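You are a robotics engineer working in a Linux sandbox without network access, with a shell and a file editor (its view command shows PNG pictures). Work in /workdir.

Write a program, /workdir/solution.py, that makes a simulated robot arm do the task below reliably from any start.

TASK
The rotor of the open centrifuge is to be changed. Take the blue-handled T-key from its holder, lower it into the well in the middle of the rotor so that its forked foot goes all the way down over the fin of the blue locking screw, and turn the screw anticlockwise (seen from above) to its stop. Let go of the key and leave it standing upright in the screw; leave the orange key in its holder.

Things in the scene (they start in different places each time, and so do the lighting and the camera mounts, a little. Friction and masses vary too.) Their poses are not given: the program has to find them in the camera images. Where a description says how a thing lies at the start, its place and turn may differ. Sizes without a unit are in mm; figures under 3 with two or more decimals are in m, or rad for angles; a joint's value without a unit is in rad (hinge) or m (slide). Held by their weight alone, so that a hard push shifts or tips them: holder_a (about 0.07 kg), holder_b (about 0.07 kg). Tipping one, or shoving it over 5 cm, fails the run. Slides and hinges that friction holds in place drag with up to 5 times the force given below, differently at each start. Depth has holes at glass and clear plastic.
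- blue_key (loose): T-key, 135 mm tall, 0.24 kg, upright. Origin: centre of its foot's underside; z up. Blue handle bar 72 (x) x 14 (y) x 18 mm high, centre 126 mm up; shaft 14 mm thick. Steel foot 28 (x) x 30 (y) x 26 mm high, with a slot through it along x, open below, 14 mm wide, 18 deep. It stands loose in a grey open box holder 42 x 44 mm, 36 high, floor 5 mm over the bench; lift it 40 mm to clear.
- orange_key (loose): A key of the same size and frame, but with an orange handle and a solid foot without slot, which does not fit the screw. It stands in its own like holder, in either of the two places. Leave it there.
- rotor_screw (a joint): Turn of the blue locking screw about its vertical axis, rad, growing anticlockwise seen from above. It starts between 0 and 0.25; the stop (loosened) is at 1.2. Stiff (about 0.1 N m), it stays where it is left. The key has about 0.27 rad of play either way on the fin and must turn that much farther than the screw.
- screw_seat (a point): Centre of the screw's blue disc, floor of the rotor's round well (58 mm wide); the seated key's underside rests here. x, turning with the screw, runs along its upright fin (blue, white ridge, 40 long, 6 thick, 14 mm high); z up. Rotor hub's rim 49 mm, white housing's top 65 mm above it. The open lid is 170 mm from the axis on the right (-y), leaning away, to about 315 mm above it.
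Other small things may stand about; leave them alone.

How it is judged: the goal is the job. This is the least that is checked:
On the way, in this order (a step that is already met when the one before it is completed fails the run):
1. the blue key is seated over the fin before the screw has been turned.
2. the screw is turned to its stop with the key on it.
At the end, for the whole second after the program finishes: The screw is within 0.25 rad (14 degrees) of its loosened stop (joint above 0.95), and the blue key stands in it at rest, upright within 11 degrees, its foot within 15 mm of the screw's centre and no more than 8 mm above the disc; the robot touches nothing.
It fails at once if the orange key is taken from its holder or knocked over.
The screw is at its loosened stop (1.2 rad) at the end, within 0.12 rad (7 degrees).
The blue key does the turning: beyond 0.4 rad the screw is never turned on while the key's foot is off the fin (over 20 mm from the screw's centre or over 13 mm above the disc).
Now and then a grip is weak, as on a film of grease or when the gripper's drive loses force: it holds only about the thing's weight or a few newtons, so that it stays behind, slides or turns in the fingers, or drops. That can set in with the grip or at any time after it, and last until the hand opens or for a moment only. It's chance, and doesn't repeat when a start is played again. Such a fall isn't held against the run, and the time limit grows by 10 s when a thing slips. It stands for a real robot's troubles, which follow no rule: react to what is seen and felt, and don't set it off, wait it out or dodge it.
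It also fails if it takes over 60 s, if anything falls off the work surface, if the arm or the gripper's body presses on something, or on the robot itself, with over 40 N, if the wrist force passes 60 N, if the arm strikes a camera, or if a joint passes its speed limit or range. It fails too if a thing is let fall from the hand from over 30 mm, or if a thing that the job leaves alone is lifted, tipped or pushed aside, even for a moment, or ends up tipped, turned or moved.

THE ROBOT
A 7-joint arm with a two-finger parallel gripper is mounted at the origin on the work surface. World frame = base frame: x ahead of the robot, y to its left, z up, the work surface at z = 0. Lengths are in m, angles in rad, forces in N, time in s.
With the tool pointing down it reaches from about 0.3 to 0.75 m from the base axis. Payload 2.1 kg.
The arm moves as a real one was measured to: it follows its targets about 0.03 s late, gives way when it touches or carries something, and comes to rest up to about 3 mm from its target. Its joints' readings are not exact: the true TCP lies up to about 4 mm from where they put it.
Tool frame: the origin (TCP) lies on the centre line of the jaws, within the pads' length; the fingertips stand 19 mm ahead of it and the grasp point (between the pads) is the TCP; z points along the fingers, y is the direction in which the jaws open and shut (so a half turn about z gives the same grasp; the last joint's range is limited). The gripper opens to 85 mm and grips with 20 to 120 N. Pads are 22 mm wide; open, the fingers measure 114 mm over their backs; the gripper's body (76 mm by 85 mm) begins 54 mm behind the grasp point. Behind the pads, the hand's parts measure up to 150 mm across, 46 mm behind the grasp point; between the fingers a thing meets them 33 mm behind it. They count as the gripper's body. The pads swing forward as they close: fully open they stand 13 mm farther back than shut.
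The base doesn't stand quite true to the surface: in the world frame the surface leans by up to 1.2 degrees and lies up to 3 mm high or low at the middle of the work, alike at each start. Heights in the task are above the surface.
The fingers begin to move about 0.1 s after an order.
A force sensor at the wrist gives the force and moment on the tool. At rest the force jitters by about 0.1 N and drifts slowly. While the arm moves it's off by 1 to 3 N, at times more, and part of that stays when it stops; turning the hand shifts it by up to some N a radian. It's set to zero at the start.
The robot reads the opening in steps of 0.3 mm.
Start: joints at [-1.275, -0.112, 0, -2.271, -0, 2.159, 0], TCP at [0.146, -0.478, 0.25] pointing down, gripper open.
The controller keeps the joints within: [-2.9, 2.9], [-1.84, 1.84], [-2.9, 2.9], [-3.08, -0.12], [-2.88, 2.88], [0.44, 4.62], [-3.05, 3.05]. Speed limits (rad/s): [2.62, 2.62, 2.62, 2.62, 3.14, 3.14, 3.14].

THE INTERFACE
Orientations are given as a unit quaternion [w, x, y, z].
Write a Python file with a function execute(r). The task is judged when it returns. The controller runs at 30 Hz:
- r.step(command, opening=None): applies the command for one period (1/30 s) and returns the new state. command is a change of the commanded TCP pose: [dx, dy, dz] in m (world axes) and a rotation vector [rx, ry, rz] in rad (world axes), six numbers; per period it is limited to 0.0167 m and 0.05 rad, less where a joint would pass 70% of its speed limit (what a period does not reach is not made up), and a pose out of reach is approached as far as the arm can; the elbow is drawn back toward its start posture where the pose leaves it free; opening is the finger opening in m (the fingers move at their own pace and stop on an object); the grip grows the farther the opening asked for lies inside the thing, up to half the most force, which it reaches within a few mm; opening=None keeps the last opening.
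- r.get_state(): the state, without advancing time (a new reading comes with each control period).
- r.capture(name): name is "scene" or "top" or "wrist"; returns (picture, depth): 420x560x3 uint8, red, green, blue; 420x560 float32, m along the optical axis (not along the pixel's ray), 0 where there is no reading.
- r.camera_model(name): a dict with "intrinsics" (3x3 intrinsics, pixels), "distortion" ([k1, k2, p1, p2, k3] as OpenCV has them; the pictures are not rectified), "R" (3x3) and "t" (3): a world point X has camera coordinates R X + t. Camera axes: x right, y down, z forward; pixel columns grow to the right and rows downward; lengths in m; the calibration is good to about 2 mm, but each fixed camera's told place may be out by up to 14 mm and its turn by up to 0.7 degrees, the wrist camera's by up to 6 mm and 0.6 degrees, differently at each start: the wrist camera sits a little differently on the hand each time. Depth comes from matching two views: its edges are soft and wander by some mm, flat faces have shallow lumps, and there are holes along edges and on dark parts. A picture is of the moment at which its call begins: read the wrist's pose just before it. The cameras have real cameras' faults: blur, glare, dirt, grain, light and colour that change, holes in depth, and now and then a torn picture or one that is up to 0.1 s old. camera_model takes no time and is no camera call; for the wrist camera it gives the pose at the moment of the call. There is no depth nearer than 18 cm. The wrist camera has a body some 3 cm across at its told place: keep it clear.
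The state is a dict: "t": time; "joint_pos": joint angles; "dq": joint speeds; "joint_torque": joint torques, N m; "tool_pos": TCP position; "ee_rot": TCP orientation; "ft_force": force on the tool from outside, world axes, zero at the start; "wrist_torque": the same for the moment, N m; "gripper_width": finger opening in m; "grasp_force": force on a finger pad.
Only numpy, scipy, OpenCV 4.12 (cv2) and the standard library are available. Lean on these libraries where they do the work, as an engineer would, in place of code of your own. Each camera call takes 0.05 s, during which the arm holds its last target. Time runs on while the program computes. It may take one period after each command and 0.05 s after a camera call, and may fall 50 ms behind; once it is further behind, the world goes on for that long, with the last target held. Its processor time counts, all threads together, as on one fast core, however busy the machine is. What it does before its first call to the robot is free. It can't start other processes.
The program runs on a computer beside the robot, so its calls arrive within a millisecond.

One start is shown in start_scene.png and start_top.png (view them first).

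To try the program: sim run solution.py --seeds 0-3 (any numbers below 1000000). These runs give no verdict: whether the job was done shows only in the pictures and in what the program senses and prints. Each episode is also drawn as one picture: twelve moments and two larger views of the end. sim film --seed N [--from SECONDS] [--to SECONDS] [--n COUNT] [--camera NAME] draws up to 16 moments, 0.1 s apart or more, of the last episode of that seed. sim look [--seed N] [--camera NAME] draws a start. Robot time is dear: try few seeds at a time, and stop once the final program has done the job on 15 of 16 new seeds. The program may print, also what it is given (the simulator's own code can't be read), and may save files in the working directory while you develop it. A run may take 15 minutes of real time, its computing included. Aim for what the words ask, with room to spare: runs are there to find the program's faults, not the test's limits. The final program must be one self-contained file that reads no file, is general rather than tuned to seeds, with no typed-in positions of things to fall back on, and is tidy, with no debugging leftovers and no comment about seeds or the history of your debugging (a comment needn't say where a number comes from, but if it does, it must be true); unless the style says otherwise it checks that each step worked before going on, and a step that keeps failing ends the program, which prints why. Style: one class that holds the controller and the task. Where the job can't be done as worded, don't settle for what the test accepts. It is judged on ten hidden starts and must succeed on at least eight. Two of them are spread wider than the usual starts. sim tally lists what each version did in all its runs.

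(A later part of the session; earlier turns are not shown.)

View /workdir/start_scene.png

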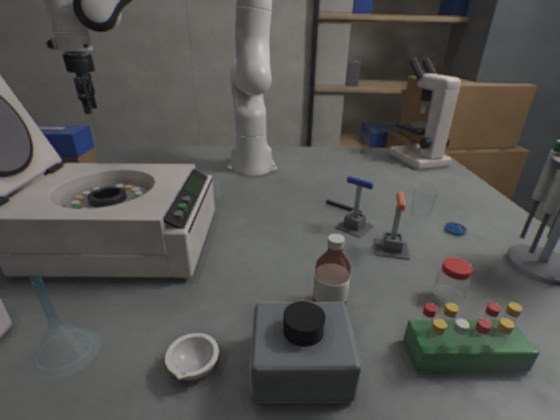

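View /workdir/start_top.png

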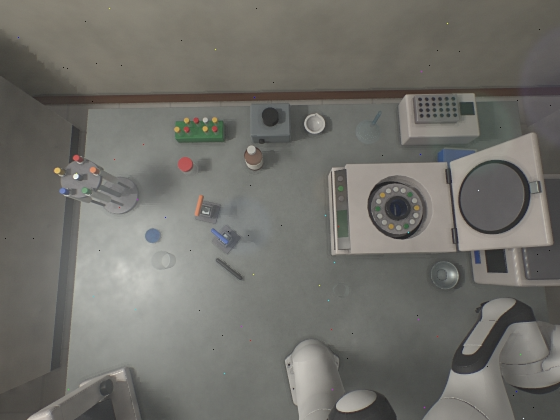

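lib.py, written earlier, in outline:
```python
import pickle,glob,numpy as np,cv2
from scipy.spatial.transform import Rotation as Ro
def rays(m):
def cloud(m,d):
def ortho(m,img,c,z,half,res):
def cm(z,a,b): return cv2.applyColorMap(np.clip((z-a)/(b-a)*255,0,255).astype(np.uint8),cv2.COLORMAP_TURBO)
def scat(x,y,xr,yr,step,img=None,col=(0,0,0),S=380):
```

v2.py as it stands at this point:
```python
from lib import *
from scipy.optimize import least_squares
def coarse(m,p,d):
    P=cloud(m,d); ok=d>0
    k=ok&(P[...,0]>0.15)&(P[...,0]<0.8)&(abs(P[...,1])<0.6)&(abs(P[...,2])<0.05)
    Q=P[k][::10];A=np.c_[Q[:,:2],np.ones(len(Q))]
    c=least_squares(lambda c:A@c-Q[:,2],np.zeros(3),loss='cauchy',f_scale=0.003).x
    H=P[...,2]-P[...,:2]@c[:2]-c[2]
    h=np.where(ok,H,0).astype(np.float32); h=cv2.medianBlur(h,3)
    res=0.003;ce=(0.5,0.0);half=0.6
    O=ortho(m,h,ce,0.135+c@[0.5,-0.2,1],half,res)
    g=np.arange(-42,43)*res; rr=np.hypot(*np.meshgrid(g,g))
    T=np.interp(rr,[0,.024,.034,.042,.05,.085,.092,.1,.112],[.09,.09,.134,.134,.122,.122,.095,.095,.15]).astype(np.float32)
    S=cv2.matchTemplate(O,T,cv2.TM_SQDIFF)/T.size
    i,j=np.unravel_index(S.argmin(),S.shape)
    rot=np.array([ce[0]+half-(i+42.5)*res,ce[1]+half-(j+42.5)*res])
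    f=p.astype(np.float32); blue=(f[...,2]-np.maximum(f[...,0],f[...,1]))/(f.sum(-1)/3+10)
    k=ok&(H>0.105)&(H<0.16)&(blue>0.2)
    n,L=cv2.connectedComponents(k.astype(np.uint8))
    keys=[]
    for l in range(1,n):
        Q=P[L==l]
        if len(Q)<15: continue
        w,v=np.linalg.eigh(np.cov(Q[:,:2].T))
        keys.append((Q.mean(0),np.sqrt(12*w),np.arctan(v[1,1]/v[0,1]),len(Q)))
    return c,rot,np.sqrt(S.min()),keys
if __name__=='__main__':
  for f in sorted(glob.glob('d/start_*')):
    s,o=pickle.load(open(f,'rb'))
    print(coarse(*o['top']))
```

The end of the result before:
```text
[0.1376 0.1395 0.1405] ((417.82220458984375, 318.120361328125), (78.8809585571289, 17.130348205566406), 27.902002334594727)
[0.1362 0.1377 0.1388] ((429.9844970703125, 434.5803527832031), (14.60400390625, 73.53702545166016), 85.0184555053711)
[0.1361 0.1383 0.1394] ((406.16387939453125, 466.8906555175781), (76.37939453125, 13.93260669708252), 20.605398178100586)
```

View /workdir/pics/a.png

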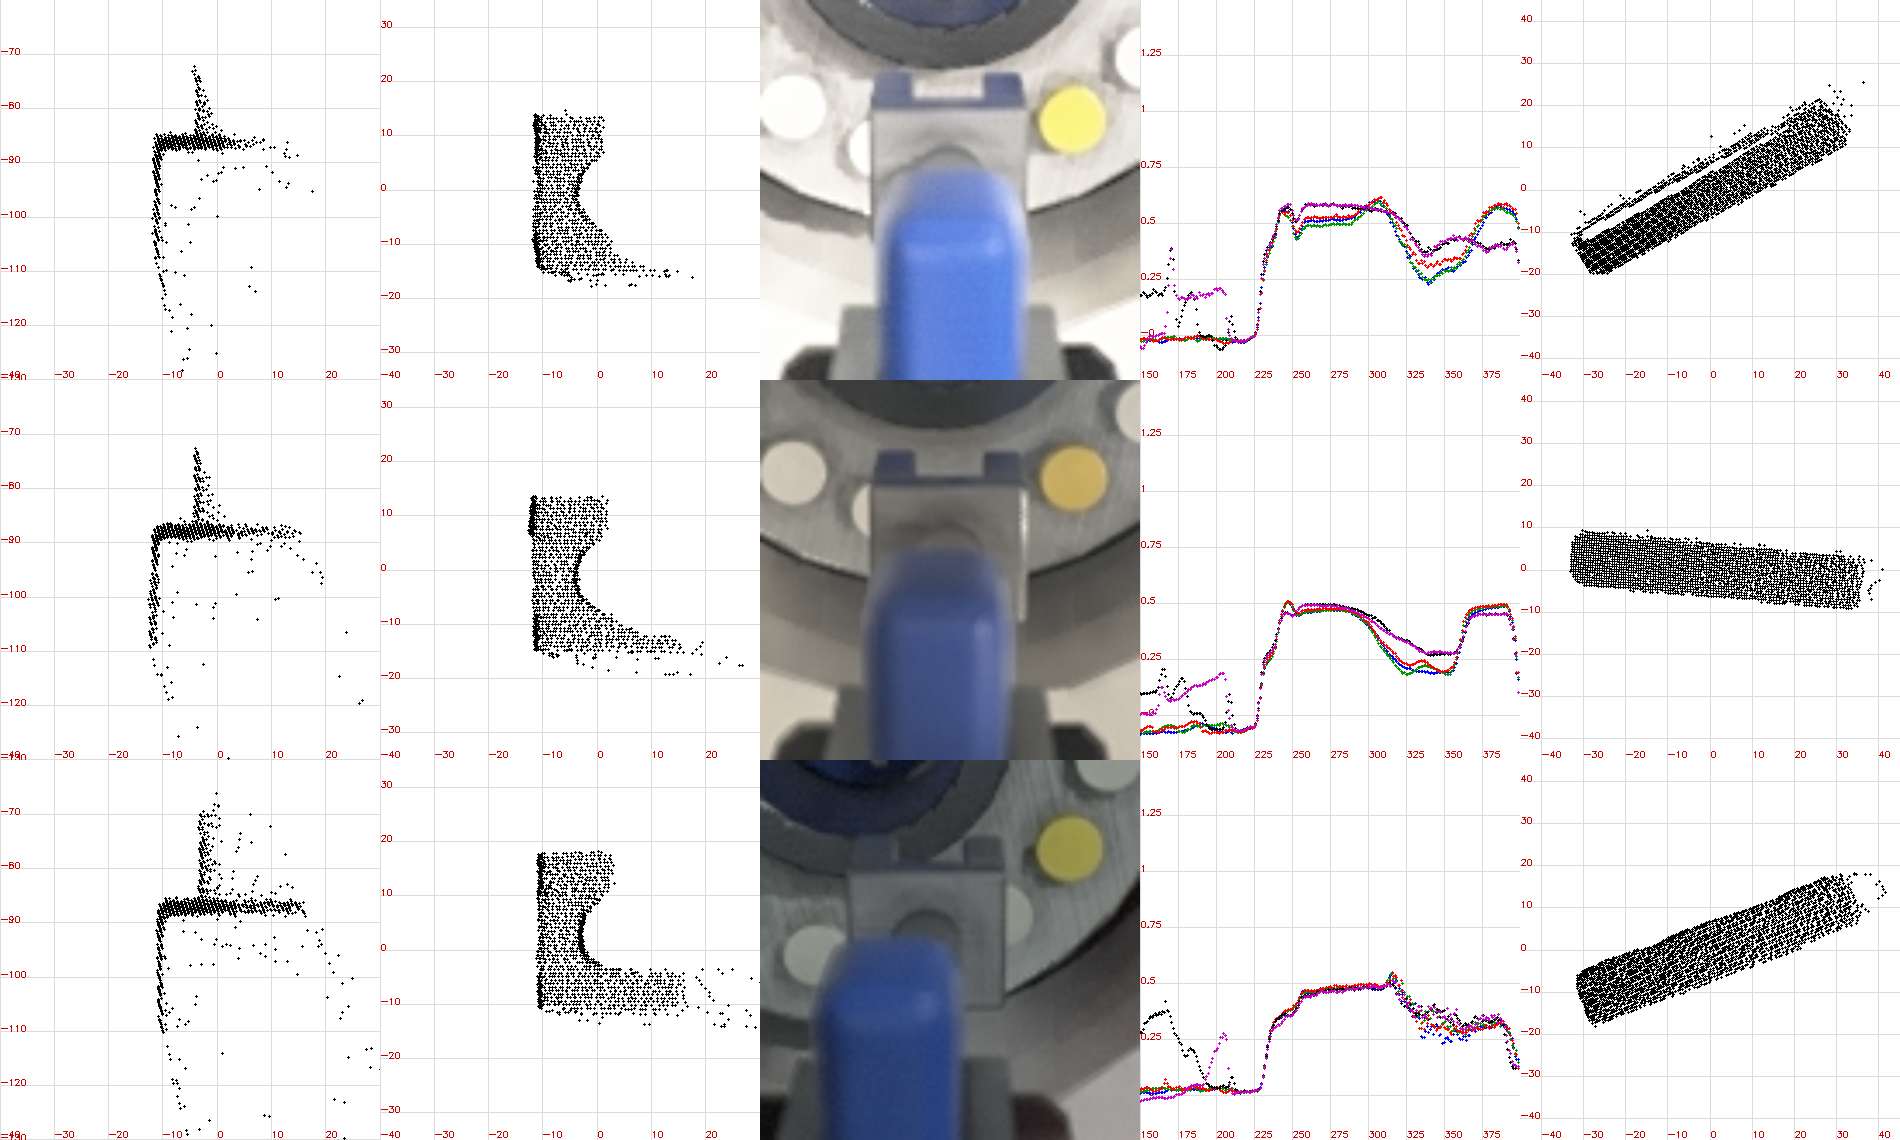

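```bash
cd /workdir; cat > solution.py <<'E'
"""Loosen the centrifuge's rotor screw with the blue T-key and leave the key standing in it."""
from types import SimpleNamespace

import cv2
import numpy as np
from scipy.optimize import least_squares
from scipy.spatial.transform import Rotation

DT = 1 / 30
UP = np.array([0.0, 0.0, 1.0])

# The key: heights above the foot's underside, and sizes (m).
KEY_HEIGHT = 0.135
HANDLE_Z = 0.126
HANDLE_LENGTH = 0.072
HANDLE_THICKNESS = 0.014
FOOT_HEIGHT = 0.026
FOOT_LENGTH = 0.028
GRIP_Z = 0.118

# The centrifuge: heights above the screw's disc (m), and the screw's travel (rad).
FIN_TOP = 0.014
RIM_TOP = 0.049
HOUSING_TOP = 0.065
SCREW_STOP = 1.2
SCREW_LATEST_START = 0.25
KEY_PLAY = 0.27

# The hand.
OPEN = 0.085
PRE_GRIP = 0.05
TRAVEL_Z = 0.45
VIEW_AHEAD = 0.05
VIEW_ABOVE = 0.095
FORCE_LIMIT = 30.0

TRIES = 5


class Failure(Exception):
    """The job cannot go on."""


class Retry(Exception):
    """A step went wrong in a way that a fresh grip can mend."""


class RotorKeyTask:
    def __init__(self, robot):
        self.r = robot
        self.rays = {name: self.pixel_rays(robot.camera_model(name)) for name in ("top", "wrist")}
        self.state = robot.get_state()
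        self.pos = np.array(self.state["tool_pos"])
        self.rot = self.tool_rot()
        self.mount_error = np.zeros(3)
        self.holding = False
        self.seat = None
        self.fin_yaw = None
        self.foot = None

    # ------------------------------------------------------------------ geometry

    @staticmethod
    def down(yaw):
        """Tool pointing down, its x axis at the given heading."""
        return Rotation.from_euler("xz", [np.pi, yaw])

    @staticmethod
    def heading(yaw):
        return np.array([np.cos(yaw), np.sin(yaw), 0.0])

    @staticmethod
    def azimuth(vector):
        return np.arctan2(vector[1], vector[0])

    @staticmethod
    def nearest_half_turn(yaw, reference):
        return reference + (yaw - reference + np.pi / 2) % np.pi - np.pi / 2

    def say(self, text):
        print(f"[{self.state['t']:5.1f} s] {text}")

    # ------------------------------------------------------------------ motion

    def tool_rot(self):
        return Rotation.from_quat(self.state["ee_rot"], scalar_first=True)

    def step(self, pos=None, rot=None, opening=None, trim=0.0):
        """Command one period; trim takes out that share of the arm's following error."""
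        pos = self.pos if pos is None else pos
        rot = self.rot if rot is None else rot
        shift = pos - self.pos + trim * (self.pos - self.state["tool_pos"])
        turn = (rot * self.rot.inv()).as_rotvec()
        turn += np.min(trim) * (self.rot * self.tool_rot().inv()).as_rotvec()
        self.state = self.r.step(np.r_[shift, turn], opening)
        self.pos, self.rot = np.array(pos), rot
        if self.holding and self.state["gripper_width"] < HANDLE_THICKNESS / 2:
            raise Retry("the key has left the fingers")

    def wait(self, seconds, opening=None):
        for _ in range(round(seconds / DT)):
            self.step(opening=opening)

    def move(self, pos, rot=None, speed=0.42, accel=1.5, opening=None):
        """Straight move with a smooth start and stop, within the given peak speed and acceleration."""
        start, start_rot = self.pos, self.rot
        turn = np.zeros(3) if rot is None else (rot * start_rot.inv()).as_rotvec()
        length, angle = np.linalg.norm(pos - start), np.linalg.norm(turn)
        seconds = max(np.pi / 2 * length / speed, np.pi * np.sqrt(length / (2 * accel)),
                      np.pi / 2 * angle / 1.4, np.pi * np.sqrt(angle / 12), DT)
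        for phase in np.linspace(0, np.pi, int(np.ceil(seconds / DT)) + 1)[1:]:
            share = (1 - np.cos(phase)) / 2
            self.step(start + share * (pos - start), Rotation.from_rotvec(share * turn) * start_rot, opening)
            if np.linalg.norm(self.state["ft_force"]) > FORCE_LIMIT:
                raise Failure("the hand ran into something")

    def settle(self):
        """Bring the resting arm onto its target."""
        self.wait(0.1)
        for _ in range(12):
            if np.linalg.norm(self.pos - self.state["tool_pos"]) < 0.0005:
                break
            self.step(trim=0.25)

    def rise_to(self, z):
        if z > self.pos[2]:
            self.move(np.r_[self.pos[:2], z])

    def press_down(self, depth, speed, force, rest):
        """Lower the hand until it is pushed up by force more than at rest; False if depth runs out."""
        floor = self.state["tool_pos"][2] - depth
        while self.state["tool_pos"][2] > floor:
            load = self.state["ft_force"] - rest
            if load[2] > force:
                return True
            self.step(self.pos - UP * speed * DT + self.give_way(load))
        return False

    @staticmethod
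    def give_way(load):
        """Sideways shift for one period that eases a sideways load."""
        side = np.r_[load[:2], 0.0]
        size = np.linalg.norm(side)
        return side / max(size, 1e-6) * np.clip((size - 2.5) * 6e-5, 0, 5e-4)

    def resting_force(self):
        readings = []
        for _ in range(3):
            self.step()
            readings.append(self.state["ft_force"])
        return np.mean(readings, axis=0)

    # ------------------------------------------------------------------ cameras

    @staticmethod
    def pixel_rays(model):
        pixels = np.dstack(np.meshgrid(np.arange(560.0), np.arange(420.0)))
        flat = cv2.undistortPoints(pixels.reshape(-1, 1, 2), model["intrinsics"], model["distortion"])
        return np.dstack([flat.reshape(420, 560, 2), np.ones((420, 560))]).astype(np.float32)

    def look(self, name):
        """A picture with its world points (NaN where there is no depth) and a measure of blueness."""
        self.state = self.r.get_state()
        model = dict(self.r.camera_model(name))
        picture, depth = self.r.capture(name)
        if name == "wrist":
            model["t"] = model["t"] + model["R"] @ self.tool_rot().apply(self.mount_error)
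        depth = np.where(depth > 0, depth, np.nan)
        points = (self.rays[name] * depth[..., None] - model["t"]) @ model["R"]
        red, green, blue = cv2.split(cv2.blur(picture, (3, 3)).astype(np.float32))
        blueness = (blue - np.maximum(red, green)) / ((red + green + blue) / 3 + 10)
        return SimpleNamespace(model=model, picture=picture, depth=depth, points=points, blueness=blueness)

    @staticmethod
    def project(view, points):
        m = view.model
        local = points.reshape(-1, 3) @ m["R"].T + m["t"]
        x, y = local[:, 0] / local[:, 2], local[:, 1] / local[:, 2]
        k1, k2, p1, p2, k3 = m["distortion"]
        r2 = x * x + y * y
        radial = 1 + r2 * (k1 + r2 * (k2 + r2 * k3))
        bent = np.c_[x * radial + 2 * p1 * x * y + p2 * (r2 + 2 * x * x),
                     y * radial + 2 * p2 * x * y + p1 * (r2 + 2 * y * y), np.ones_like(x)]
        return (bent @ m["intrinsics"][:2].T).reshape(*points.shape[:-1], 2).astype(np.float32)

    def plan_view(self, view, image, centre, half, cell):
        """Resample an image on a level grid about centre; returns the values and the grid's points."""
        ticks = np.arange(-half, half + cell / 2, cell)
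        grid = centre + np.dstack([*np.meshgrid(ticks, ticks), np.zeros((len(ticks),) * 2)])
        values = cv2.remap(image.astype(np.float32), self.project(view, grid), None, cv2.INTER_LINEAR)
        return values, grid

    @staticmethod
    def radii(half, cell):
        ticks = np.arange(-half, half + cell / 2, cell)
        return np.hypot(*np.meshgrid(ticks, ticks))

    def insist(self, what, measure):
        """Repeat a measurement that a bad picture may spoil."""
        for _ in range(4):
            found = measure()
            if found is not None:
                return found
            self.wait(0.1)
        raise Failure(f"cannot see {what}")

    # ------------------------------------------------------------------ perception

    def survey(self):
        """Rough places of the screw's seat and of the blue handle, from the top camera."""
        view = self.look("top")
        x, y, z = view.points.transpose(2, 0, 1)
        bench = view.points[(x > 0.15) & (x < 0.8) & (abs(y) < 0.6) & (abs(z) < 0.05)][::20]
        basis = np.c_[bench[:, :2], np.ones(len(bench))]
        plane = least_squares(lambda c: basis @ c - bench[:, 2], np.zeros(3), loss="cauchy", f_scale=0.003).x
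        view.points[..., 2] -= plane[0] * x + plane[1] * y + plane[2]
        height = cv2.medianBlur(np.nan_to_num(view.points[..., 2]).astype(np.float32), 3)

        # The bowl's profile from the axis outward: well, hub, rotor, gap, housing.
        profile = np.interp(self.radii(0.126, 0.003),
                            [0.024, 0.034, 0.042, 0.05, 0.085, 0.092, 0.1, 0.112],
                            [0.09, 0.134, 0.134, 0.122, 0.122, 0.095, 0.095, 0.15]).astype(np.float32)
        heights, grid = self.plan_view(view, height, np.array([0.5, 0.0, 0.135]), 0.6, 0.003)
        misfit, _, (col, row), _ = cv2.minMaxLoc(cv2.matchTemplate(heights, profile, cv2.TM_SQDIFF))
        if np.sqrt(misfit / profile.size) > 0.025:
            return None
        rim = grid[row + len(profile) // 2, col + len(profile) // 2]

        near = (np.hypot(x, y) < 0.85) & (np.hypot(x - rim[0], y - rim[1]) > 0.15)
        key = self.find_handle(view, near & (abs(view.points[..., 2] - KEY_HEIGHT) < 0.025), 15)
        return None if key is None else (rim - RIM_TOP * UP, key)

    def find_handle(self, view, region, least_pixels):
        """The blue patch in region that is most like the handle: its centre and heading."""
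        mask = (region & (view.blueness > 0.2)).astype(np.uint8)
        count, labels = cv2.connectedComponents(cv2.dilate(mask, np.ones((3, 3), np.uint8)))
        best, best_misfit = None, 0.025
        for label in range(1, count):
            points = view.points[(labels == label) & (mask > 0)]
            if len(points) < least_pixels:
                continue
            top = np.percentile(points[:, 2], 60)
            points = points[abs(points[:, 2] - top) < 0.012]
            axes = np.linalg.eigh(np.cov(points[:, :2].T))[1]
            low, high = np.percentile(points[:, :2] @ axes, [2, 98], axis=0)
            misfit = np.linalg.norm(high - low - [HANDLE_THICKNESS, HANDLE_LENGTH])
            if misfit < best_misfit:
                centre = np.r_[axes @ (low + high) / 2, top - (KEY_HEIGHT - HANDLE_Z)]
                best, best_misfit = SimpleNamespace(centre=centre, yaw=self.azimuth(axes[:, 1])), misfit
        return best

    def find_fin(self):
        """The seat's place and the fin's heading, from the wrist camera."""
        view = self.look("wrist")
        z = view.points[..., 2]
        rough_rim = self.seat + RIM_TOP * UP
        at_rim_height, grid = self.plan_view(view, abs(z - rough_rim[2] - 0.002) < 0.008, rough_rim, 0.11, 0.001)
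        r = self.radii(0.055, 0.001)
        ring = 1.0 * ((r > 0.029) & (r < 0.042)) - 0.3 * (r < 0.025) - 0.5 * ((r > 0.044) & (r < 0.052))
        rim = grid.reshape(-1, 3)[cv2.filter2D(at_rim_height, -1, ring).argmax()]
        r = np.linalg.norm(view.points[..., :2] - rim[:2], axis=-1)
        rim_heights = z[(r > 0.032) & (r < 0.039) & (abs(z - rim[2]) < 0.012)]
        if len(rim_heights) < 200:
            return None
        seat = np.r_[rim[:2], np.median(rim_heights) - RIM_TOP]

        red, grid = self.plan_view(view, view.picture[..., 0], seat + FIN_TOP * UP, 0.024, 0.0005)
        disc = self.radii(0.024, 0.0005) < 0.024
        red, xy = red[disc] - red[disc].mean(), (grid[disc] - seat)[:, :2]
        red /= np.linalg.norm(red) + 1e-6

        def mismatch(pose):
            c, s = np.cos(pose[2]), np.sin(pose[2])
            along, across = ((xy - pose[:2]) @ [[c, -s], [s, c]]).T
            ridge = np.exp(-(across / 0.0028) ** 2) * (1 - np.tanh((abs(along) - 0.02) / 0.0016))
            ridge -= ridge.mean()
            return ridge / np.linalg.norm(ridge) - red

        starts = [np.array([0, 0, yaw]) for yaw in np.linspace(1, 1 + np.pi, 24)]
        fit = least_squares(mismatch, min(starts, key=lambda pose: np.linalg.norm(mismatch(pose))),
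                            x_scale=[0.001, 0.001, 0.05], max_nfev=20)
        if 1 - fit.cost < 0.7 or np.linalg.norm(fit.x[:2]) > 0.005:
            return None
        return seat + np.r_[fit.x[:2], 0], fit.x[2]

    def find_foot(self):
        """The underside of the held key's foot in the tool frame, or None if it is not seen."""
        view = self.look("wrist")
        points = view.points[np.isfinite(view.depth)]
        x, y, z = self.tool_rot().apply(points - self.state["tool_pos"], inverse=True).T
        near = (x > -0.027) & (x < 0.02) & (abs(y) < 0.02) & (z > 0.06) & (z < 0.135)
        if near.sum() < 100:
            return None
        counts, edges = np.histogram(z[near], np.arange(0.06, 0.137, 0.002))
        face = near & (abs(z - edges[counts.argmax()] - 0.001) < 0.003)
        left, right = np.percentile(y[face], [2, 98])
        if face.sum() < 80 or not 0.022 < right - left < 0.034:
            return None
        return np.array([np.percentile(x[face], 4) + FOOT_LENGTH / 2, (left + right) / 2,
                         np.median(z[face]) + FOOT_HEIGHT])

    # ------------------------------------------------------------------ the task's steps

    def view_from_above(self, top, yaw):
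        """Put the wrist camera over a point, far enough from it to get depth."""
        self.move(top + VIEW_AHEAD * self.heading(yaw) + VIEW_ABOVE * UP, self.down(yaw))
        self.wait(0.25)

    def measure_screw(self):
        """Two views a quarter turn apart give the seat, the fin and the wrist camera's mounting error."""
        bearing = self.azimuth(self.seat)
        self.move(np.r_[0.8 * self.pos[:2], TRAVEL_Z], self.down(self.azimuth(self.pos) + 0.3))
        self.move(np.r_[self.seat[:2], TRAVEL_Z - 0.03], self.down(bearing - 0.3))
        equations, seats, yaws = [], [], []
        for yaw in (bearing - 0.5, bearing + 1.1):
            self.view_from_above(self.seat + RIM_TOP * UP, yaw)
            seat, fin_yaw = self.insist("the screw's fin", self.find_fin)
            equations.append(np.c_[np.eye(2), self.tool_rot().as_matrix()[:2, :2]])
            seats.append(seat)
            yaws.append(fin_yaw)
            self.seat = seat
        solution = np.linalg.solve(np.vstack(equations), np.r_[seats[0][:2], seats[1][:2]])
        self.seat = np.r_[solution[:2], (seats[0][2] + seats[1][2]) / 2]
        self.mount_error = np.r_[solution[2:], 0.0]
        fin_yaw = (yaws[0] + self.nearest_half_turn(yaws[1], yaws[0])) / 2
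        self.fin_yaw = self.nearest_half_turn(fin_yaw, bearing - (SCREW_STOP + KEY_PLAY) / 2)
        self.say(f"seat at {self.seat.round(4)}, fin at {self.fin_yaw:.2f} rad, mount {self.mount_error.round(4)}")

    def measure_key(self, centre, yaw):
        """Look at the handle from above its expected place."""
        self.view_from_above(centre + (KEY_HEIGHT - HANDLE_Z) * UP, yaw)

        def measure():
            view = self.look("wrist")
            offset = view.points - centre
            return self.find_handle(view, (np.linalg.norm(offset, axis=-1) < 0.1) & (offset[..., 2] > -0.04), 300)

        key = self.insist("the blue key's handle", measure)
        key.yaw = self.nearest_half_turn(key.yaw, yaw)
        return key

    def grip(self, key):
        """Close on the handle and check, by pressing the standing key down, that the grip holds."""
        grasp = key.centre - (HANDLE_Z - GRIP_Z) * UP
        self.move(grasp + 0.04 * UP, self.down(key.yaw), opening=PRE_GRIP)
        self.move(grasp, speed=0.15)
        self.settle()
        self.wait(0.6, opening=0.0)
        if abs(self.state["gripper_width"] - HANDLE_THICKNESS) > 0.003:
            raise Retry("the fingers did not close on the handle")
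        self.holding = True
        if not self.press_down(0.003, 0.02, 9.0, self.resting_force()):
            raise Retry("the handle slides in the fingers")
        self.move(grasp)

    def let_go(self):
        self.holding = False
        self.wait(0.5, opening=PRE_GRIP)
        self.move(self.pos + 0.045 * UP)

    def carry(self):
        """Lift the key out of its holder and bring it over the well."""
        hover = self.seat + (HOUSING_TOP + 0.03 + GRIP_Z) * UP
        self.move(np.r_[self.pos[:2], hover[2]], accel=1.0)
        self.move(hover, self.down(self.fin_yaw), accel=1.0)
        self.settle()
        self.foot = self.insist("the foot of the held key", self.find_foot)
        self.say(f"foot {self.foot.round(4)}")

    def foot_height(self):
        return (self.state["tool_pos"] + self.tool_rot().apply(self.foot) - self.seat)[2]

    def insert(self):
        """Lower the fork over the fin, feeling for it to either side if the foot lands on top."""
        across = self.heading(self.fin_yaw + np.pi / 2)
        for offset in (0, 0.003, -0.003, 0.006, -0.006):
            self.move(self.seat + offset * across + (FIN_TOP + 0.006) * UP - self.rot.apply(self.foot), speed=0.12)
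            self.settle()
            rest = self.resting_force()
            self.press_down(FIN_TOP + 0.014, 0.025, 6.0, rest)
            self.say(f"touched down {1000 * self.foot_height():.1f} mm above the disc")
            if self.foot_height() < 0.005:
                self.move(np.r_[self.pos[:2], self.state["tool_pos"][2] + 0.0005])
                return
            self.move(self.pos + 0.008 * UP)
        raise Failure("the fork does not go over the fin")

    def turn(self):
        """Turn anticlockwise until the torque rises well above the screw's drag."""
        rest = self.resting_force()
        rest_torque = self.state["wrist_torque"][2]
        earliest = SCREW_STOP - SCREW_LATEST_START + KEY_PLAY
        drag, rate = [], 0.0
        while True:
            turned = self.nearest_half_turn(self.azimuth(self.tool_rot().apply([1, 0, 0])) - self.fin_yaw, 0.8)
            torque = rest_torque - self.state["wrist_torque"][2]
            if turned < earliest - 0.15:
                drag.append(torque)
            if torque > np.percentile(drag or [0.5], 80) + 0.4 and turned > earliest - 0.15:
                break
            if torque > 1.3 or turned > SCREW_STOP + KEY_PLAY + 0.3:
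                raise Retry(f"no proper stop: {torque:.2f} N m at {turned:.2f} rad")
            rate = min(rate + 0.1, 0.7 if turned < earliest - 0.2 else 0.3)
            self.step(self.pos + self.give_way(self.state["ft_force"] - rest),
                      Rotation.from_rotvec(UP * rate * DT) * self.rot)
        self.say(f"stop met at {turned:.2f} rad with {torque:.2f} N m")
        self.move(self.pos, Rotation.from_rotvec(-0.12 * UP) * self.rot)

    def run(self):
        self.seat, key = self.insist("the centrifuge and the blue key", self.survey)
        self.measure_screw()
        key = self.measure_key(key.centre, self.nearest_half_turn(key.yaw, self.azimuth(key.centre)))
        self.grip(key)
        self.carry()
        self.insert()
        self.turn()
        self.let_go()
        key = self.measure_key(self.seat + HANDLE_Z * UP, self.fin_yaw + 1.2)
        self.say(f"key {(key.centre - self.seat).round(4)} {key.yaw:.3f}")


def execute(r):
    try:
        RotorKeyTask(r).run()
    except (Failure, Retry) as why:
        print(f"Stopped: {why}")
E
cat > devtail.py <<'E'

import pickle, time
_execute=execute
class Spy:
    def __init__(s,r): s.r=r; s.log=[]; s.shots=[]
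    def step(s,c,o=None):
        st=s.r.step(c,o); s.log.append((st,np.array(c),o)); return st
    def get_state(s): return s.r.get_state()
    def camera_model(s,n): return s.r.camera_model(n)
    def capture(s,n):
        st=s.r.get_state(); m=s.r.camera_model(n); p,d=s.r.capture(n); s.shots.append((n,st,m,p,d)); return p,d
def execute(r):
    s=Spy(r)
    try: _execute(s)
    finally:
        name='d/run_%d.pkl'%(time.time()*1000%1e8); print(name)
        pickle.dump((s.log,s.shots),open(name,'wb'))
E
cat > go.sh <<'E'
cat solution.py devtail.py $2 > dev.py; sim run dev.py --seeds $1
E
sh go.sh 0-2
```

```text
seed 0: ran (22.17 s)
  peaks (forces smoothed over 0.04 s; joint_speed as a share of its limit): {'wrist_N': 11.1, 'joint_speed': 0.41}
  printed:
    [  6.0 s] seat at [ 0.5162 -0.0917  0.0872], fin at -0.04 rad, mount [ 0.0039 -0.0003  0.    ]
    [ 13.7 s] foot [-0.0011  0.0003  0.1166]
    [ 16.0 s] touched down 0.3 mm above the disc
    [ 18.8 s] stop met at 1.33 rad with 0.68 N m
    [ 20.8 s] key [0.0005 0.0007 0.1256] 1.179
    d/run_18483684.pkl
seed 1: ran (24.13 s)
  peaks (forces smoothed over 0.04 s; joint_speed as a share of its limit): {'wrist_N': 8.42, 'joint_speed': 0.42}
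  printed:
    [  5.7 s] seat at [ 0.4933 -0.2151  0.0874], fin at 0.29 rad, mount [0.0032 0.0043 0.    ]
    [ 15.1 s] foot [-0.0005  0.001   0.1167]
    [ 17.5 s] touched down -0.0 mm above the disc
    [ 20.8 s] stop met at 1.46 rad with 0.70 N m
    [ 22.8 s] key [0.0014 0.0016 0.1256] 1.647
    d/run_18485490.pkl
seed 2: ran (23.99 s, 0.06 s of it while the program computed)
  peaks (forces smoothed over 0.04 s; joint_speed as a share of its limit): {'wrist_N': 8.47, 'joint_speed': 0.41}
  printed:
    [  5.9 s] seat at [ 0.5231 -0.2523  0.087 ], fin at -0.07 rad, mount [ 0.0047 -0.0016  0.    ]
    [ 15.4 s] foot [-0.0005  0.0013  0.1167]
    [ 17.6 s] touched down 0.1 mm above the disc
    [ 20.6 s] stop met at 1.40 rad with 0.81 N m
    [ 22.6 s] key [0.0014 0.0015 0.1257] 1.217
    d/run_18485455.pkl
seed 0 drawn, picture: /workdir/pics/film_10_0.png
seed 1 drawn, picture: /workdir/pics/film_10_1.png
seed 2 drawn, picture: /workdir/pics/film_10_2.png
3 run
```

View /workdir/pics/film_10_1.png

```bash
cd /workdir; cat > pl.py <<'E'
from lib import *
import sys
log,shots=pickle.load(open(sys.argv[1],'rb'));a,b=float(sys.argv[2]),float(sys.argv[3]);n=int(sys.argv[4]) if len(sys.argv)>4 else 1
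for s,c,o in log[::n]:
    if a<=s['t']<=b:
        R=Ro.from_quat(s['ee_rot'],scalar_first=True).as_matrix()
        print('%.2f'%s['t'],(s['tool_pos']*1000).round(1),'%.3f'%np.arctan2(R[1,0],R[0,0]),s['ft_force'].round(1),s['wrist_torque'].round(2),'%.1f %.0f'%(s['gripper_width']*1000,s['grasp_force']))
E
python3 pl.py d/run_18485455.pkl 10 12 2;echo; python3 pl.py d/run_18485455.pkl 16.6 21.5 2
cat > hy.py <<'E'
from lib import *
import sys
from v2 import coarse
from scipy.optimize import least_squares
for f in sys.argv[1:]:
    log,shots=pickle.load(open(f,'rb'));_,s,m,p,d=shots[0];c,rot,_,_=coarse(m,p,d);P=cloud(m,d)
    k=(d>0)&(P[...,2]>.2)&(P[...,2]<.33)&(np.hypot(P[...,0]-rot[0],P[...,1]-rot[1]+.2)<.13);Q=P[k];A=np.c_[Q[:,:2],np.ones(len(Q))]
    c=least_squares(lambda c:A@c-Q[:,2],np.linalg.lstsq(A,Q[:,2])[0],loss='cauchy',f_scale=.003).x
    print(f,'housing yaw',np.arctan2(c[0],-c[1]))
E
python3 hy.py d/run_18483684.pkl d/run_18485490.pkl d/run_18485455.pkl
```

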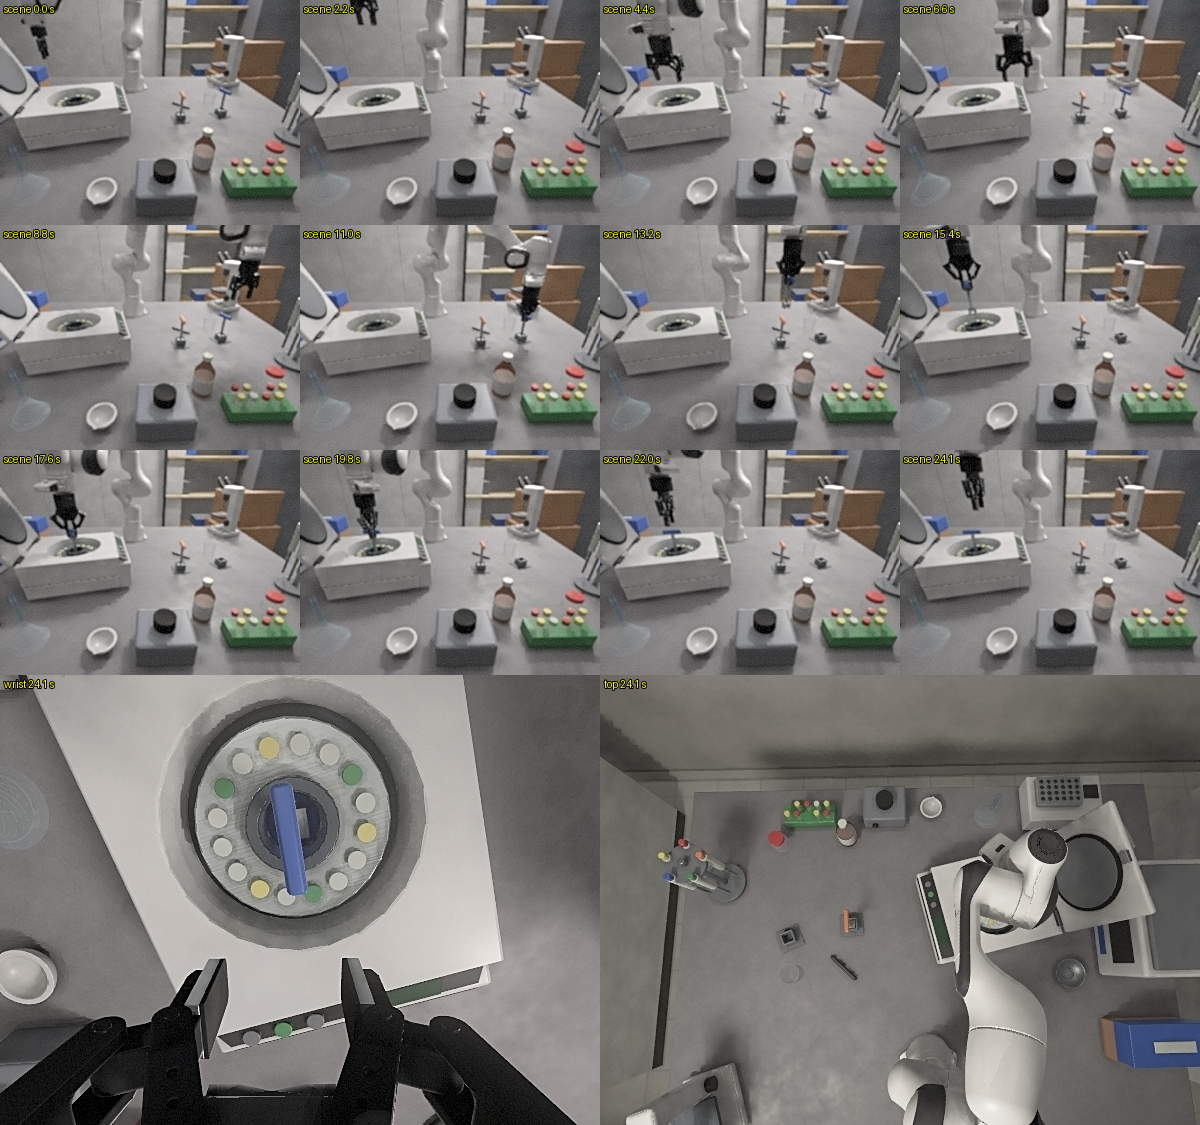

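```text
10.03 [421.  432.6 121.9] -0.095 [-0.5  0.9  0.5] [ 0.05  0.11 -0.01] 49.9 0
10.09 [422.  432.2 120. ] -0.095 [-0.   0.  -0.3] [0.02 0.08 0.01] 49.9 0
10.16 [423.7 432.1 119.2] -0.095 [ 0.2  0.  -0.6] [ 0.02  0.04 -0.01] 49.9 0
10.22 [424.5 432.5 119.7] -0.095 [ 0.2 -0.4 -0. ] [-0.    0.05  0.01] 49.9 0
10.29 [424.4 433.7 120.4] -0.095 [0.2 0.1 0. ] [ 0.03  0.05 -0.  ] 49.9 0
10.36 [423.7 434.3 120.4] -0.095 [-0.1  0.2  0. ] [ 0.04  0.09 -0.01] 41.7 0
10.43 [423.6 434.3 120.2] -0.095 [-0.2  0.3 -0. ] [0.04 0.08 0.  ] 31.9 0
10.49 [423.8 433.9 120.1] -0.095 [-0.2  0.  -0.2] [ 0.02  0.07 -0.01] 21.7 0
10.56 [424.1 433.4 120.1] -0.095 [ 0.1  1.1 -2.9] [ 0.69 -0.01 -0.02] 13.3 59
10.62 [424.2 433.4 120.1] -0.095 [ 0.2 -0.  -0.3] [-0.02  0.01 -0.  ] 13.3 59
10.69 [424.1 433.5 120.1] -0.095 [ 0.4  0.  -0.2] [-0.01 -0.04 -0.01] 13.3 59
10.76 [424.1 433.5 120.1] -0.095 [ 0.3  0.1 -0.3] [-0.01 -0.07 -0.01] 13.3 59
10.82 [424.1 433.5 120.1] -0.095 [ 0.5  0.2 -0.5] [ 0.06 -0.09 -0.01] 13.3 59
10.89 [424.1 433.5 120.1] -0.095 [ 0.6  0.2 -0.4] [ 0.11 -0.12 -0.  ] 13.3 59
10.96 [424.1 433.5 120. ] -0.095 [ 0.4 -0.1  1.7] [ 0.03 -0.04 -0.01] 13.3 60
11.03 [424.1 433.5 119.9] -0.095 [-0.1 -0.5  4.5] [-0.12  0.1   0.  ] 13.3 60
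11.09 [424.2 433.5 119.9] -0.095 [-0.5 -0.8  6.8] [-0.24  0.22  0.  ] 13.3 60
11.16 [424.2 433.5 119.8] -0.095 [-0.8 -1.2  9.3] [-0.39  0.37  0.  ] 13.3 61
11.22 [424.2 433.6 120. ] -0.095 [-0.4 -0.8  4.5] [-0.23  0.23  0.  ] 13.3 60
11.29 [424.2 433.6 120.1] -0.095 [-0.1 -0.4  0.3] [-0.14  0.07 -0.01] 13.3 60
11.36 [424.2 433.6 120.2] -0.095 [ 0.1  0.  -3. ] [ 0.04  0.04 -0.  ] 13.3 59
11.43 [424.  433.6 121.5] -0.095 [ 0.1  0.4 -4.6] [0.04 0.07 0.  ] 13.3 59
11.49 [424.1 433.8 127.4] -0.095 [-0.3 -0.  -6.1] [ 0.04  0.1  -0.  ] 13.3 59
11.56 [424.6 434.2 139.8] -0.095 [ 0.4  0.2 -5.2] [0.05 0.06 0.  ] 13.3 59
11.62 [424.9 434.3 157.4] -0.095 [ 0.8  0.4 -4.7] [ 0.06  0.04 -0.01] 13.3 59
11.69 [424.7 434.1 177.4] -0.095 [-0.1  0.4 -3.6] [0.04 0.06 0.  ] 13.3 59
11.76 [424.3 433.8 197.4] -0.095 [ 0.4  1.  -2.3] [ 0.03  0.08 -0.  ] 13.3 59
11.82 [424.  433.7 216.7] -0.095 [-0.1 -0.4 -2.6] [0.02 0.09 0.  ] 13.3 59
11.89 [424.  433.7 235.4] -0.095 [-0.  -0.3 -2.7] [0.03 0.08 0.  ] 13.3 59
11.96 [424.1 433.7 253.3] -0.095 [ 0.1  0.5 -1.7] [ 0.03  0.07 -0.  ] 13.3 59

16.61 [ 523.2 -250.6  223.5] -0.072 [-0.1  0.5 -2.7] [0.03 0.05 0.  ] 13.3 59
16.68 [ 523.5 -251.   223.7] -0.071 [-0.1  0.1 -2.6] [-0.    0.03  0.01] 13.3 59
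16.74 [ 523.5 -251.3  223.7] -0.071 [-0.  -0.1 -2.5] [-0.01  0.06 -0.  ] 13.3 59
16.81 [ 523.5 -251.1  223.6] -0.071 [ 0.  -0.  -2.5] [0.   0.05 0.  ] 13.3 59
16.88 [ 523.4 -250.7  222.9] -0.071 [-0.2 -0.  -2.1] [ 0.02  0.05 -0.  ] 13.3 59
16.94 [ 523.3 -250.4  221.2] -0.071 [-0.1  0.2 -2.1] [ 0.02  0.07 -0.  ] 13.3 59
17.01 [ 523.2 -250.4  219. ] -0.071 [ 0.2  0.2 -2.8] [0.02 0.06 0.  ] 13.3 59
17.07 [ 523.3 -250.5  216.8] -0.071 [ 0.2  0.3 -2.7] [0.01 0.06 0.  ] 13.3 59
17.14 [ 523.4 -250.6  215. ] -0.071 [-0.1  0.3 -2.9] [ 0.01  0.06 -0.  ] 13.3 59
17.21 [ 523.5 -250.5  213.6] -0.071 [-0.3  0.3 -2.8] [-0.    0.06 -0.  ] 13.3 59
17.27 [ 523.5 -250.4  212.2] -0.071 [ 0.   0.3 -2.5] [ 0.02  0.07 -0.01] 13.3 59
17.34 [ 523.4 -250.3  210.7] -0.071 [-0.1  0.6 -2.4] [ 0.02  0.06 -0.  ] 13.3 59
17.41 [ 523.4 -250.3  208.9] -0.071 [-0.1  0.5 -2.6] [ 0.01  0.07 -0.  ] 13.3 59
17.48 [ 523.4 -250.3  207.1] -0.071 [-0.  -0.1 -3. ] [-0.    0.06 -0.01] 13.3 59
17.54 [ 523.5 -250.4  205.3] -0.070 [ 0.1  0.3 -2.6] [0.   0.06 0.01] 13.3 59
17.61 [ 523.5 -250.4  203.8] -0.070 [-2.   1.2  9.6] [0.31 0.6  0.01] 13.3 61
17.68 [ 524.1 -250.6  204.1] -0.070 [ 0.2  0.2 -2.8] [ 0.02 -0.03  0.01] 13.3 59
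17.74 [ 524.1 -250.6  204.1] -0.069 [-0.1  0.1 -2.7] [ 0.02  0.09 -0.01] 13.3 59
17.81 [ 524.  -250.7  204.1] -0.069 [ 0.   0.2 -2.6] [-0.    0.06 -0.  ] 13.3 59
17.88 [ 524.  -250.8  204. ] -0.066 [-0.2  0.1 -2.7] [-0.    0.06 -0.01] 13.3 59
17.94 [ 524.1 -250.6  204. ] -0.046 [-0.1 -0.  -2.7] [ 0.    0.06 -0.01] 13.3 59
18.01 [ 524.2 -250.3  204. ] -0.012 [-0.2  0.  -2.5] [ 0.02  0.06 -0.  ] 13.3 59
18.07 [ 524.3 -250.2  204. ] 0.033 [-0.   0.5 -2.3] [0.02 0.06 0.  ] 13.3 59
18.14 [ 524.3 -250.4  204. ] 0.080 [ 0.1  0.3 -2.7] [-0.05  0.08 -0.01] 13.3 59
18.21 [ 524.1 -250.9  204. ] 0.126 [ 0.1 -0.5 -2.8] [-0.17  0.11 -0.01] 13.3 59
18.27 [ 524.  -251.3  204. ] 0.173 [ 0.  -0.5 -2.5] [-0.35  0.17 -0.01] 13.3 59
18.34 [ 523.9 -251.8  204. ] 0.219 [ 0.2 -1.2 -2.9] [-0.4   0.2  -0.08] 13.3 59
18.41 [ 523.9 -251.8  204. ] 0.262 [-0.6 -0.8 -2.5] [-0.4  0.3 -0.4] 13.3 59
18.48 [ 523.9 -251.8  204. ] 0.308 [-0.7 -0.5 -2.5] [-0.39  0.38 -0.4 ] 13.3 59
18.54 [ 523.9 -251.7  204. ] 0.355 [-1.  -0.4 -2.7] [-0.37  0.43 -0.39] 13.3 59
18.61 [ 523.8 -251.7  204. ] 0.402 [-1.2 -0.8 -2.4] [-0.38  0.42 -0.39] 13.3 59
18.68 [ 523.8 -251.7  204. ] 0.449 [-1.  -0.9 -2.1] [-0.36  0.46 -0.39] 13.3 59
18.74 [ 523.8 -251.7  204. ] 0.495 [-0.8 -0.1 -2.3] [-0.36  0.46 -0.4 ] 13.3 59
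18.81 [ 523.7 -251.7  204. ] 0.542 [-0.9 -0.6 -2.1] [-0.36  0.47 -0.39] 13.3 59
18.88 [ 523.7 -251.7  204. ] 0.589 [-1.2 -0.7 -2.7] [-0.35  0.5  -0.38] 13.3 59
18.94 [ 523.7 -251.6  204. ] 0.635 [-1.2 -0.3 -2.4] [-0.35  0.5  -0.4 ] 13.3 59
19.01 [ 523.7 -251.6  204. ] 0.682 [-1.3 -0.4 -2.7] [-0.33  0.49 -0.4 ] 13.3 59
19.07 [ 523.7 -251.6  204. ] 0.729 [-1.7 -0.9 -2.7] [-0.35  0.54 -0.39] 13.3 59
19.14 [ 523.6 -251.6  204. ] 0.775 [-1.2 -0.8 -2.4] [-0.35  0.54 -0.39] 13.3 59
19.21 [ 523.6 -251.6  204. ] 0.822 [-1.6 -0.5 -2.1] [-0.34  0.57 -0.39] 13.3 59
19.27 [ 523.6 -251.6  204. ] 0.868 [-1.4 -1.  -2.3] [-0.35  0.59 -0.39] 13.3 59
19.34 [ 523.5 -251.6  204. ] 0.915 [-1.6 -0.7 -2.4] [-0.35  0.59 -0.39] 13.3 59
19.41 [ 523.5 -251.5  204. ] 0.962 [-1.7 -0.5 -2.9] [-0.34  0.6  -0.39] 13.3 59
19.48 [ 523.4 -251.7  204. ] 0.990 [-1.5 -0.3 -2.5] [-0.28  0.56 -0.38] 13.3 59
19.54 [ 523.4 -251.7  204. ] 1.008 [-1.5 -0.3 -2.6] [-0.3   0.57 -0.38] 13.3 59
19.61 [ 523.5 -251.6  204. ] 1.029 [-1.7 -0.8 -2.5] [-0.39  0.64 -0.38] 13.3 59
19.68 [ 523.4 -251.6  204. ] 1.049 [-1.6 -0.7 -2.5] [-0.36  0.61 -0.37] 13.3 59
19.74 [ 523.4 -251.6  204. ] 1.069 [-1.8 -0.5 -2.5] [-0.36  0.62 -0.38] 13.3 59
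19.81 [ 523.4 -251.6  204. ] 1.089 [-1.7 -0.5 -2.5] [-0.37  0.64 -0.38] 13.3 59
19.88 [ 523.4 -251.6  204. ] 1.109 [-1.9 -0.4 -2.5] [-0.37  0.63 -0.38] 13.3 59
19.94 [ 523.4 -251.6  204. ] 1.129 [-1.6 -0.4 -2.7] [-0.37  0.64 -0.38] 13.3 59
20.01 [ 523.3 -251.6  204. ] 1.149 [-1.9 -0.9 -2.6] [-0.38  0.65 -0.39] 13.3 59
20.07 [ 523.3 -251.6  204. ] 1.169 [-1.8 -0.7 -2.5] [-0.39  0.66 -0.38] 13.3 59
20.14 [ 523.3 -251.6  204. ] 1.189 [-1.6 -0.4 -2.6] [-0.39  0.65 -0.38] 13.3 59
20.21 [ 523.3 -251.6  204. ] 1.209 [-1.8 -0.4 -2.7] [-0.4   0.67 -0.39] 13.3 59
20.27 [ 523.3 -251.6  204. ] 1.229 [-1.7 -0.5 -2.7] [-0.4   0.67 -0.38] 13.3 59
20.34 [ 523.3 -251.6  204. ] 1.249 [-1.7 -0.9 -2.6] [-0.39  0.66 -0.38] 13.3 59
20.41 [ 523.3 -251.6  204. ] 1.269 [-1.7 -0.7 -2.7] [-0.4   0.68 -0.39] 13.3 59
20.48 [ 523.2 -251.6  204. ] 1.289 [-1.7 -0.5 -2.5] [-0.41  0.68 -0.38] 13.3 59
20.54 [ 523.2 -251.6  204. ] 1.307 [-1.7 -0.6 -3. ] [-0.43  0.68 -0.58] 13.3 59
20.61 [ 523.2 -251.6  204. ] 1.325 [-1.7 -0.3 -2.7] [-0.41  0.67 -0.81] 13.3 60
20.68 [ 523.1 -251.8  204. ] 1.326 [-1.4  0.2 -2.9] [-0.2   0.52 -0.73] 13.3 59
20.74 [ 523.1 -251.9  204. ] 1.304 [-1.2  0.5 -2.6] [-0.1   0.49 -0.3 ] 13.3 59
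20.81 [ 523.1 -251.9  204.1] 1.272 [-1.4  0.3 -2.9] [-0.06  0.39 -0.01] 13.3 59
20.88 [ 523.4 -251.7  204.2] 1.239 [-0.5 -0.  -2.8] [-0.05  0.11 -0.  ] 13.3 59
20.94 [ 523.9 -251.4  204.5] 1.222 [-0.5  0.1 -2.6] [-0.04  0.15  0.01] 13.3 59
21.01 [ 524.1 -251.   204.6] 1.221 [-0.2  0.6 -2.8] [-0.02  0.13  0.  ] 13.3 59
21.07 [ 524.2 -250.9  204.7] 1.221 [-0.5  0.7 -0.4] [ 0.    0.17 -0.  ] 16.9 0
21.14 [ 524.8 -251.4  205.6] 1.221 [-0.4  0.1  0.1] [-0.06  0.09  0.  ] 26.5 0
21.21 [ 525.1 -251.7  206.2] 1.221 [-0.4  0.2  0.5] [-0.06  0.09 -0.01] 36.7 0
21.27 [ 525.  -251.7  206.2] 1.221 [-0.4  0.4 -0. ] [-0.04  0.1   0.  ] 46.5 0
21.34 [ 524.9 -251.7  206.1] 1.221 [-0.4  0.2 -0.2] [-0.05  0.11  0.01] 49.9 0
21.41 [ 524.9 -251.6  206.1] 1.221 [-0.4  0.1 -0.1] [-0.04  0.1  -0.  ] 49.9 0
21.48 [ 525.  -251.7  206.2] 1.221 [-0.4  0.3 -0.2] [-0.04  0.11  0.  ] 49.9 0
d/run_18483684.pkl housing yaw -0.25708075146641013
d/run_18485490.pkl housing yaw 0.25853933627291475
d/run_18485455.pkl housing yaw -0.218532814357702
```

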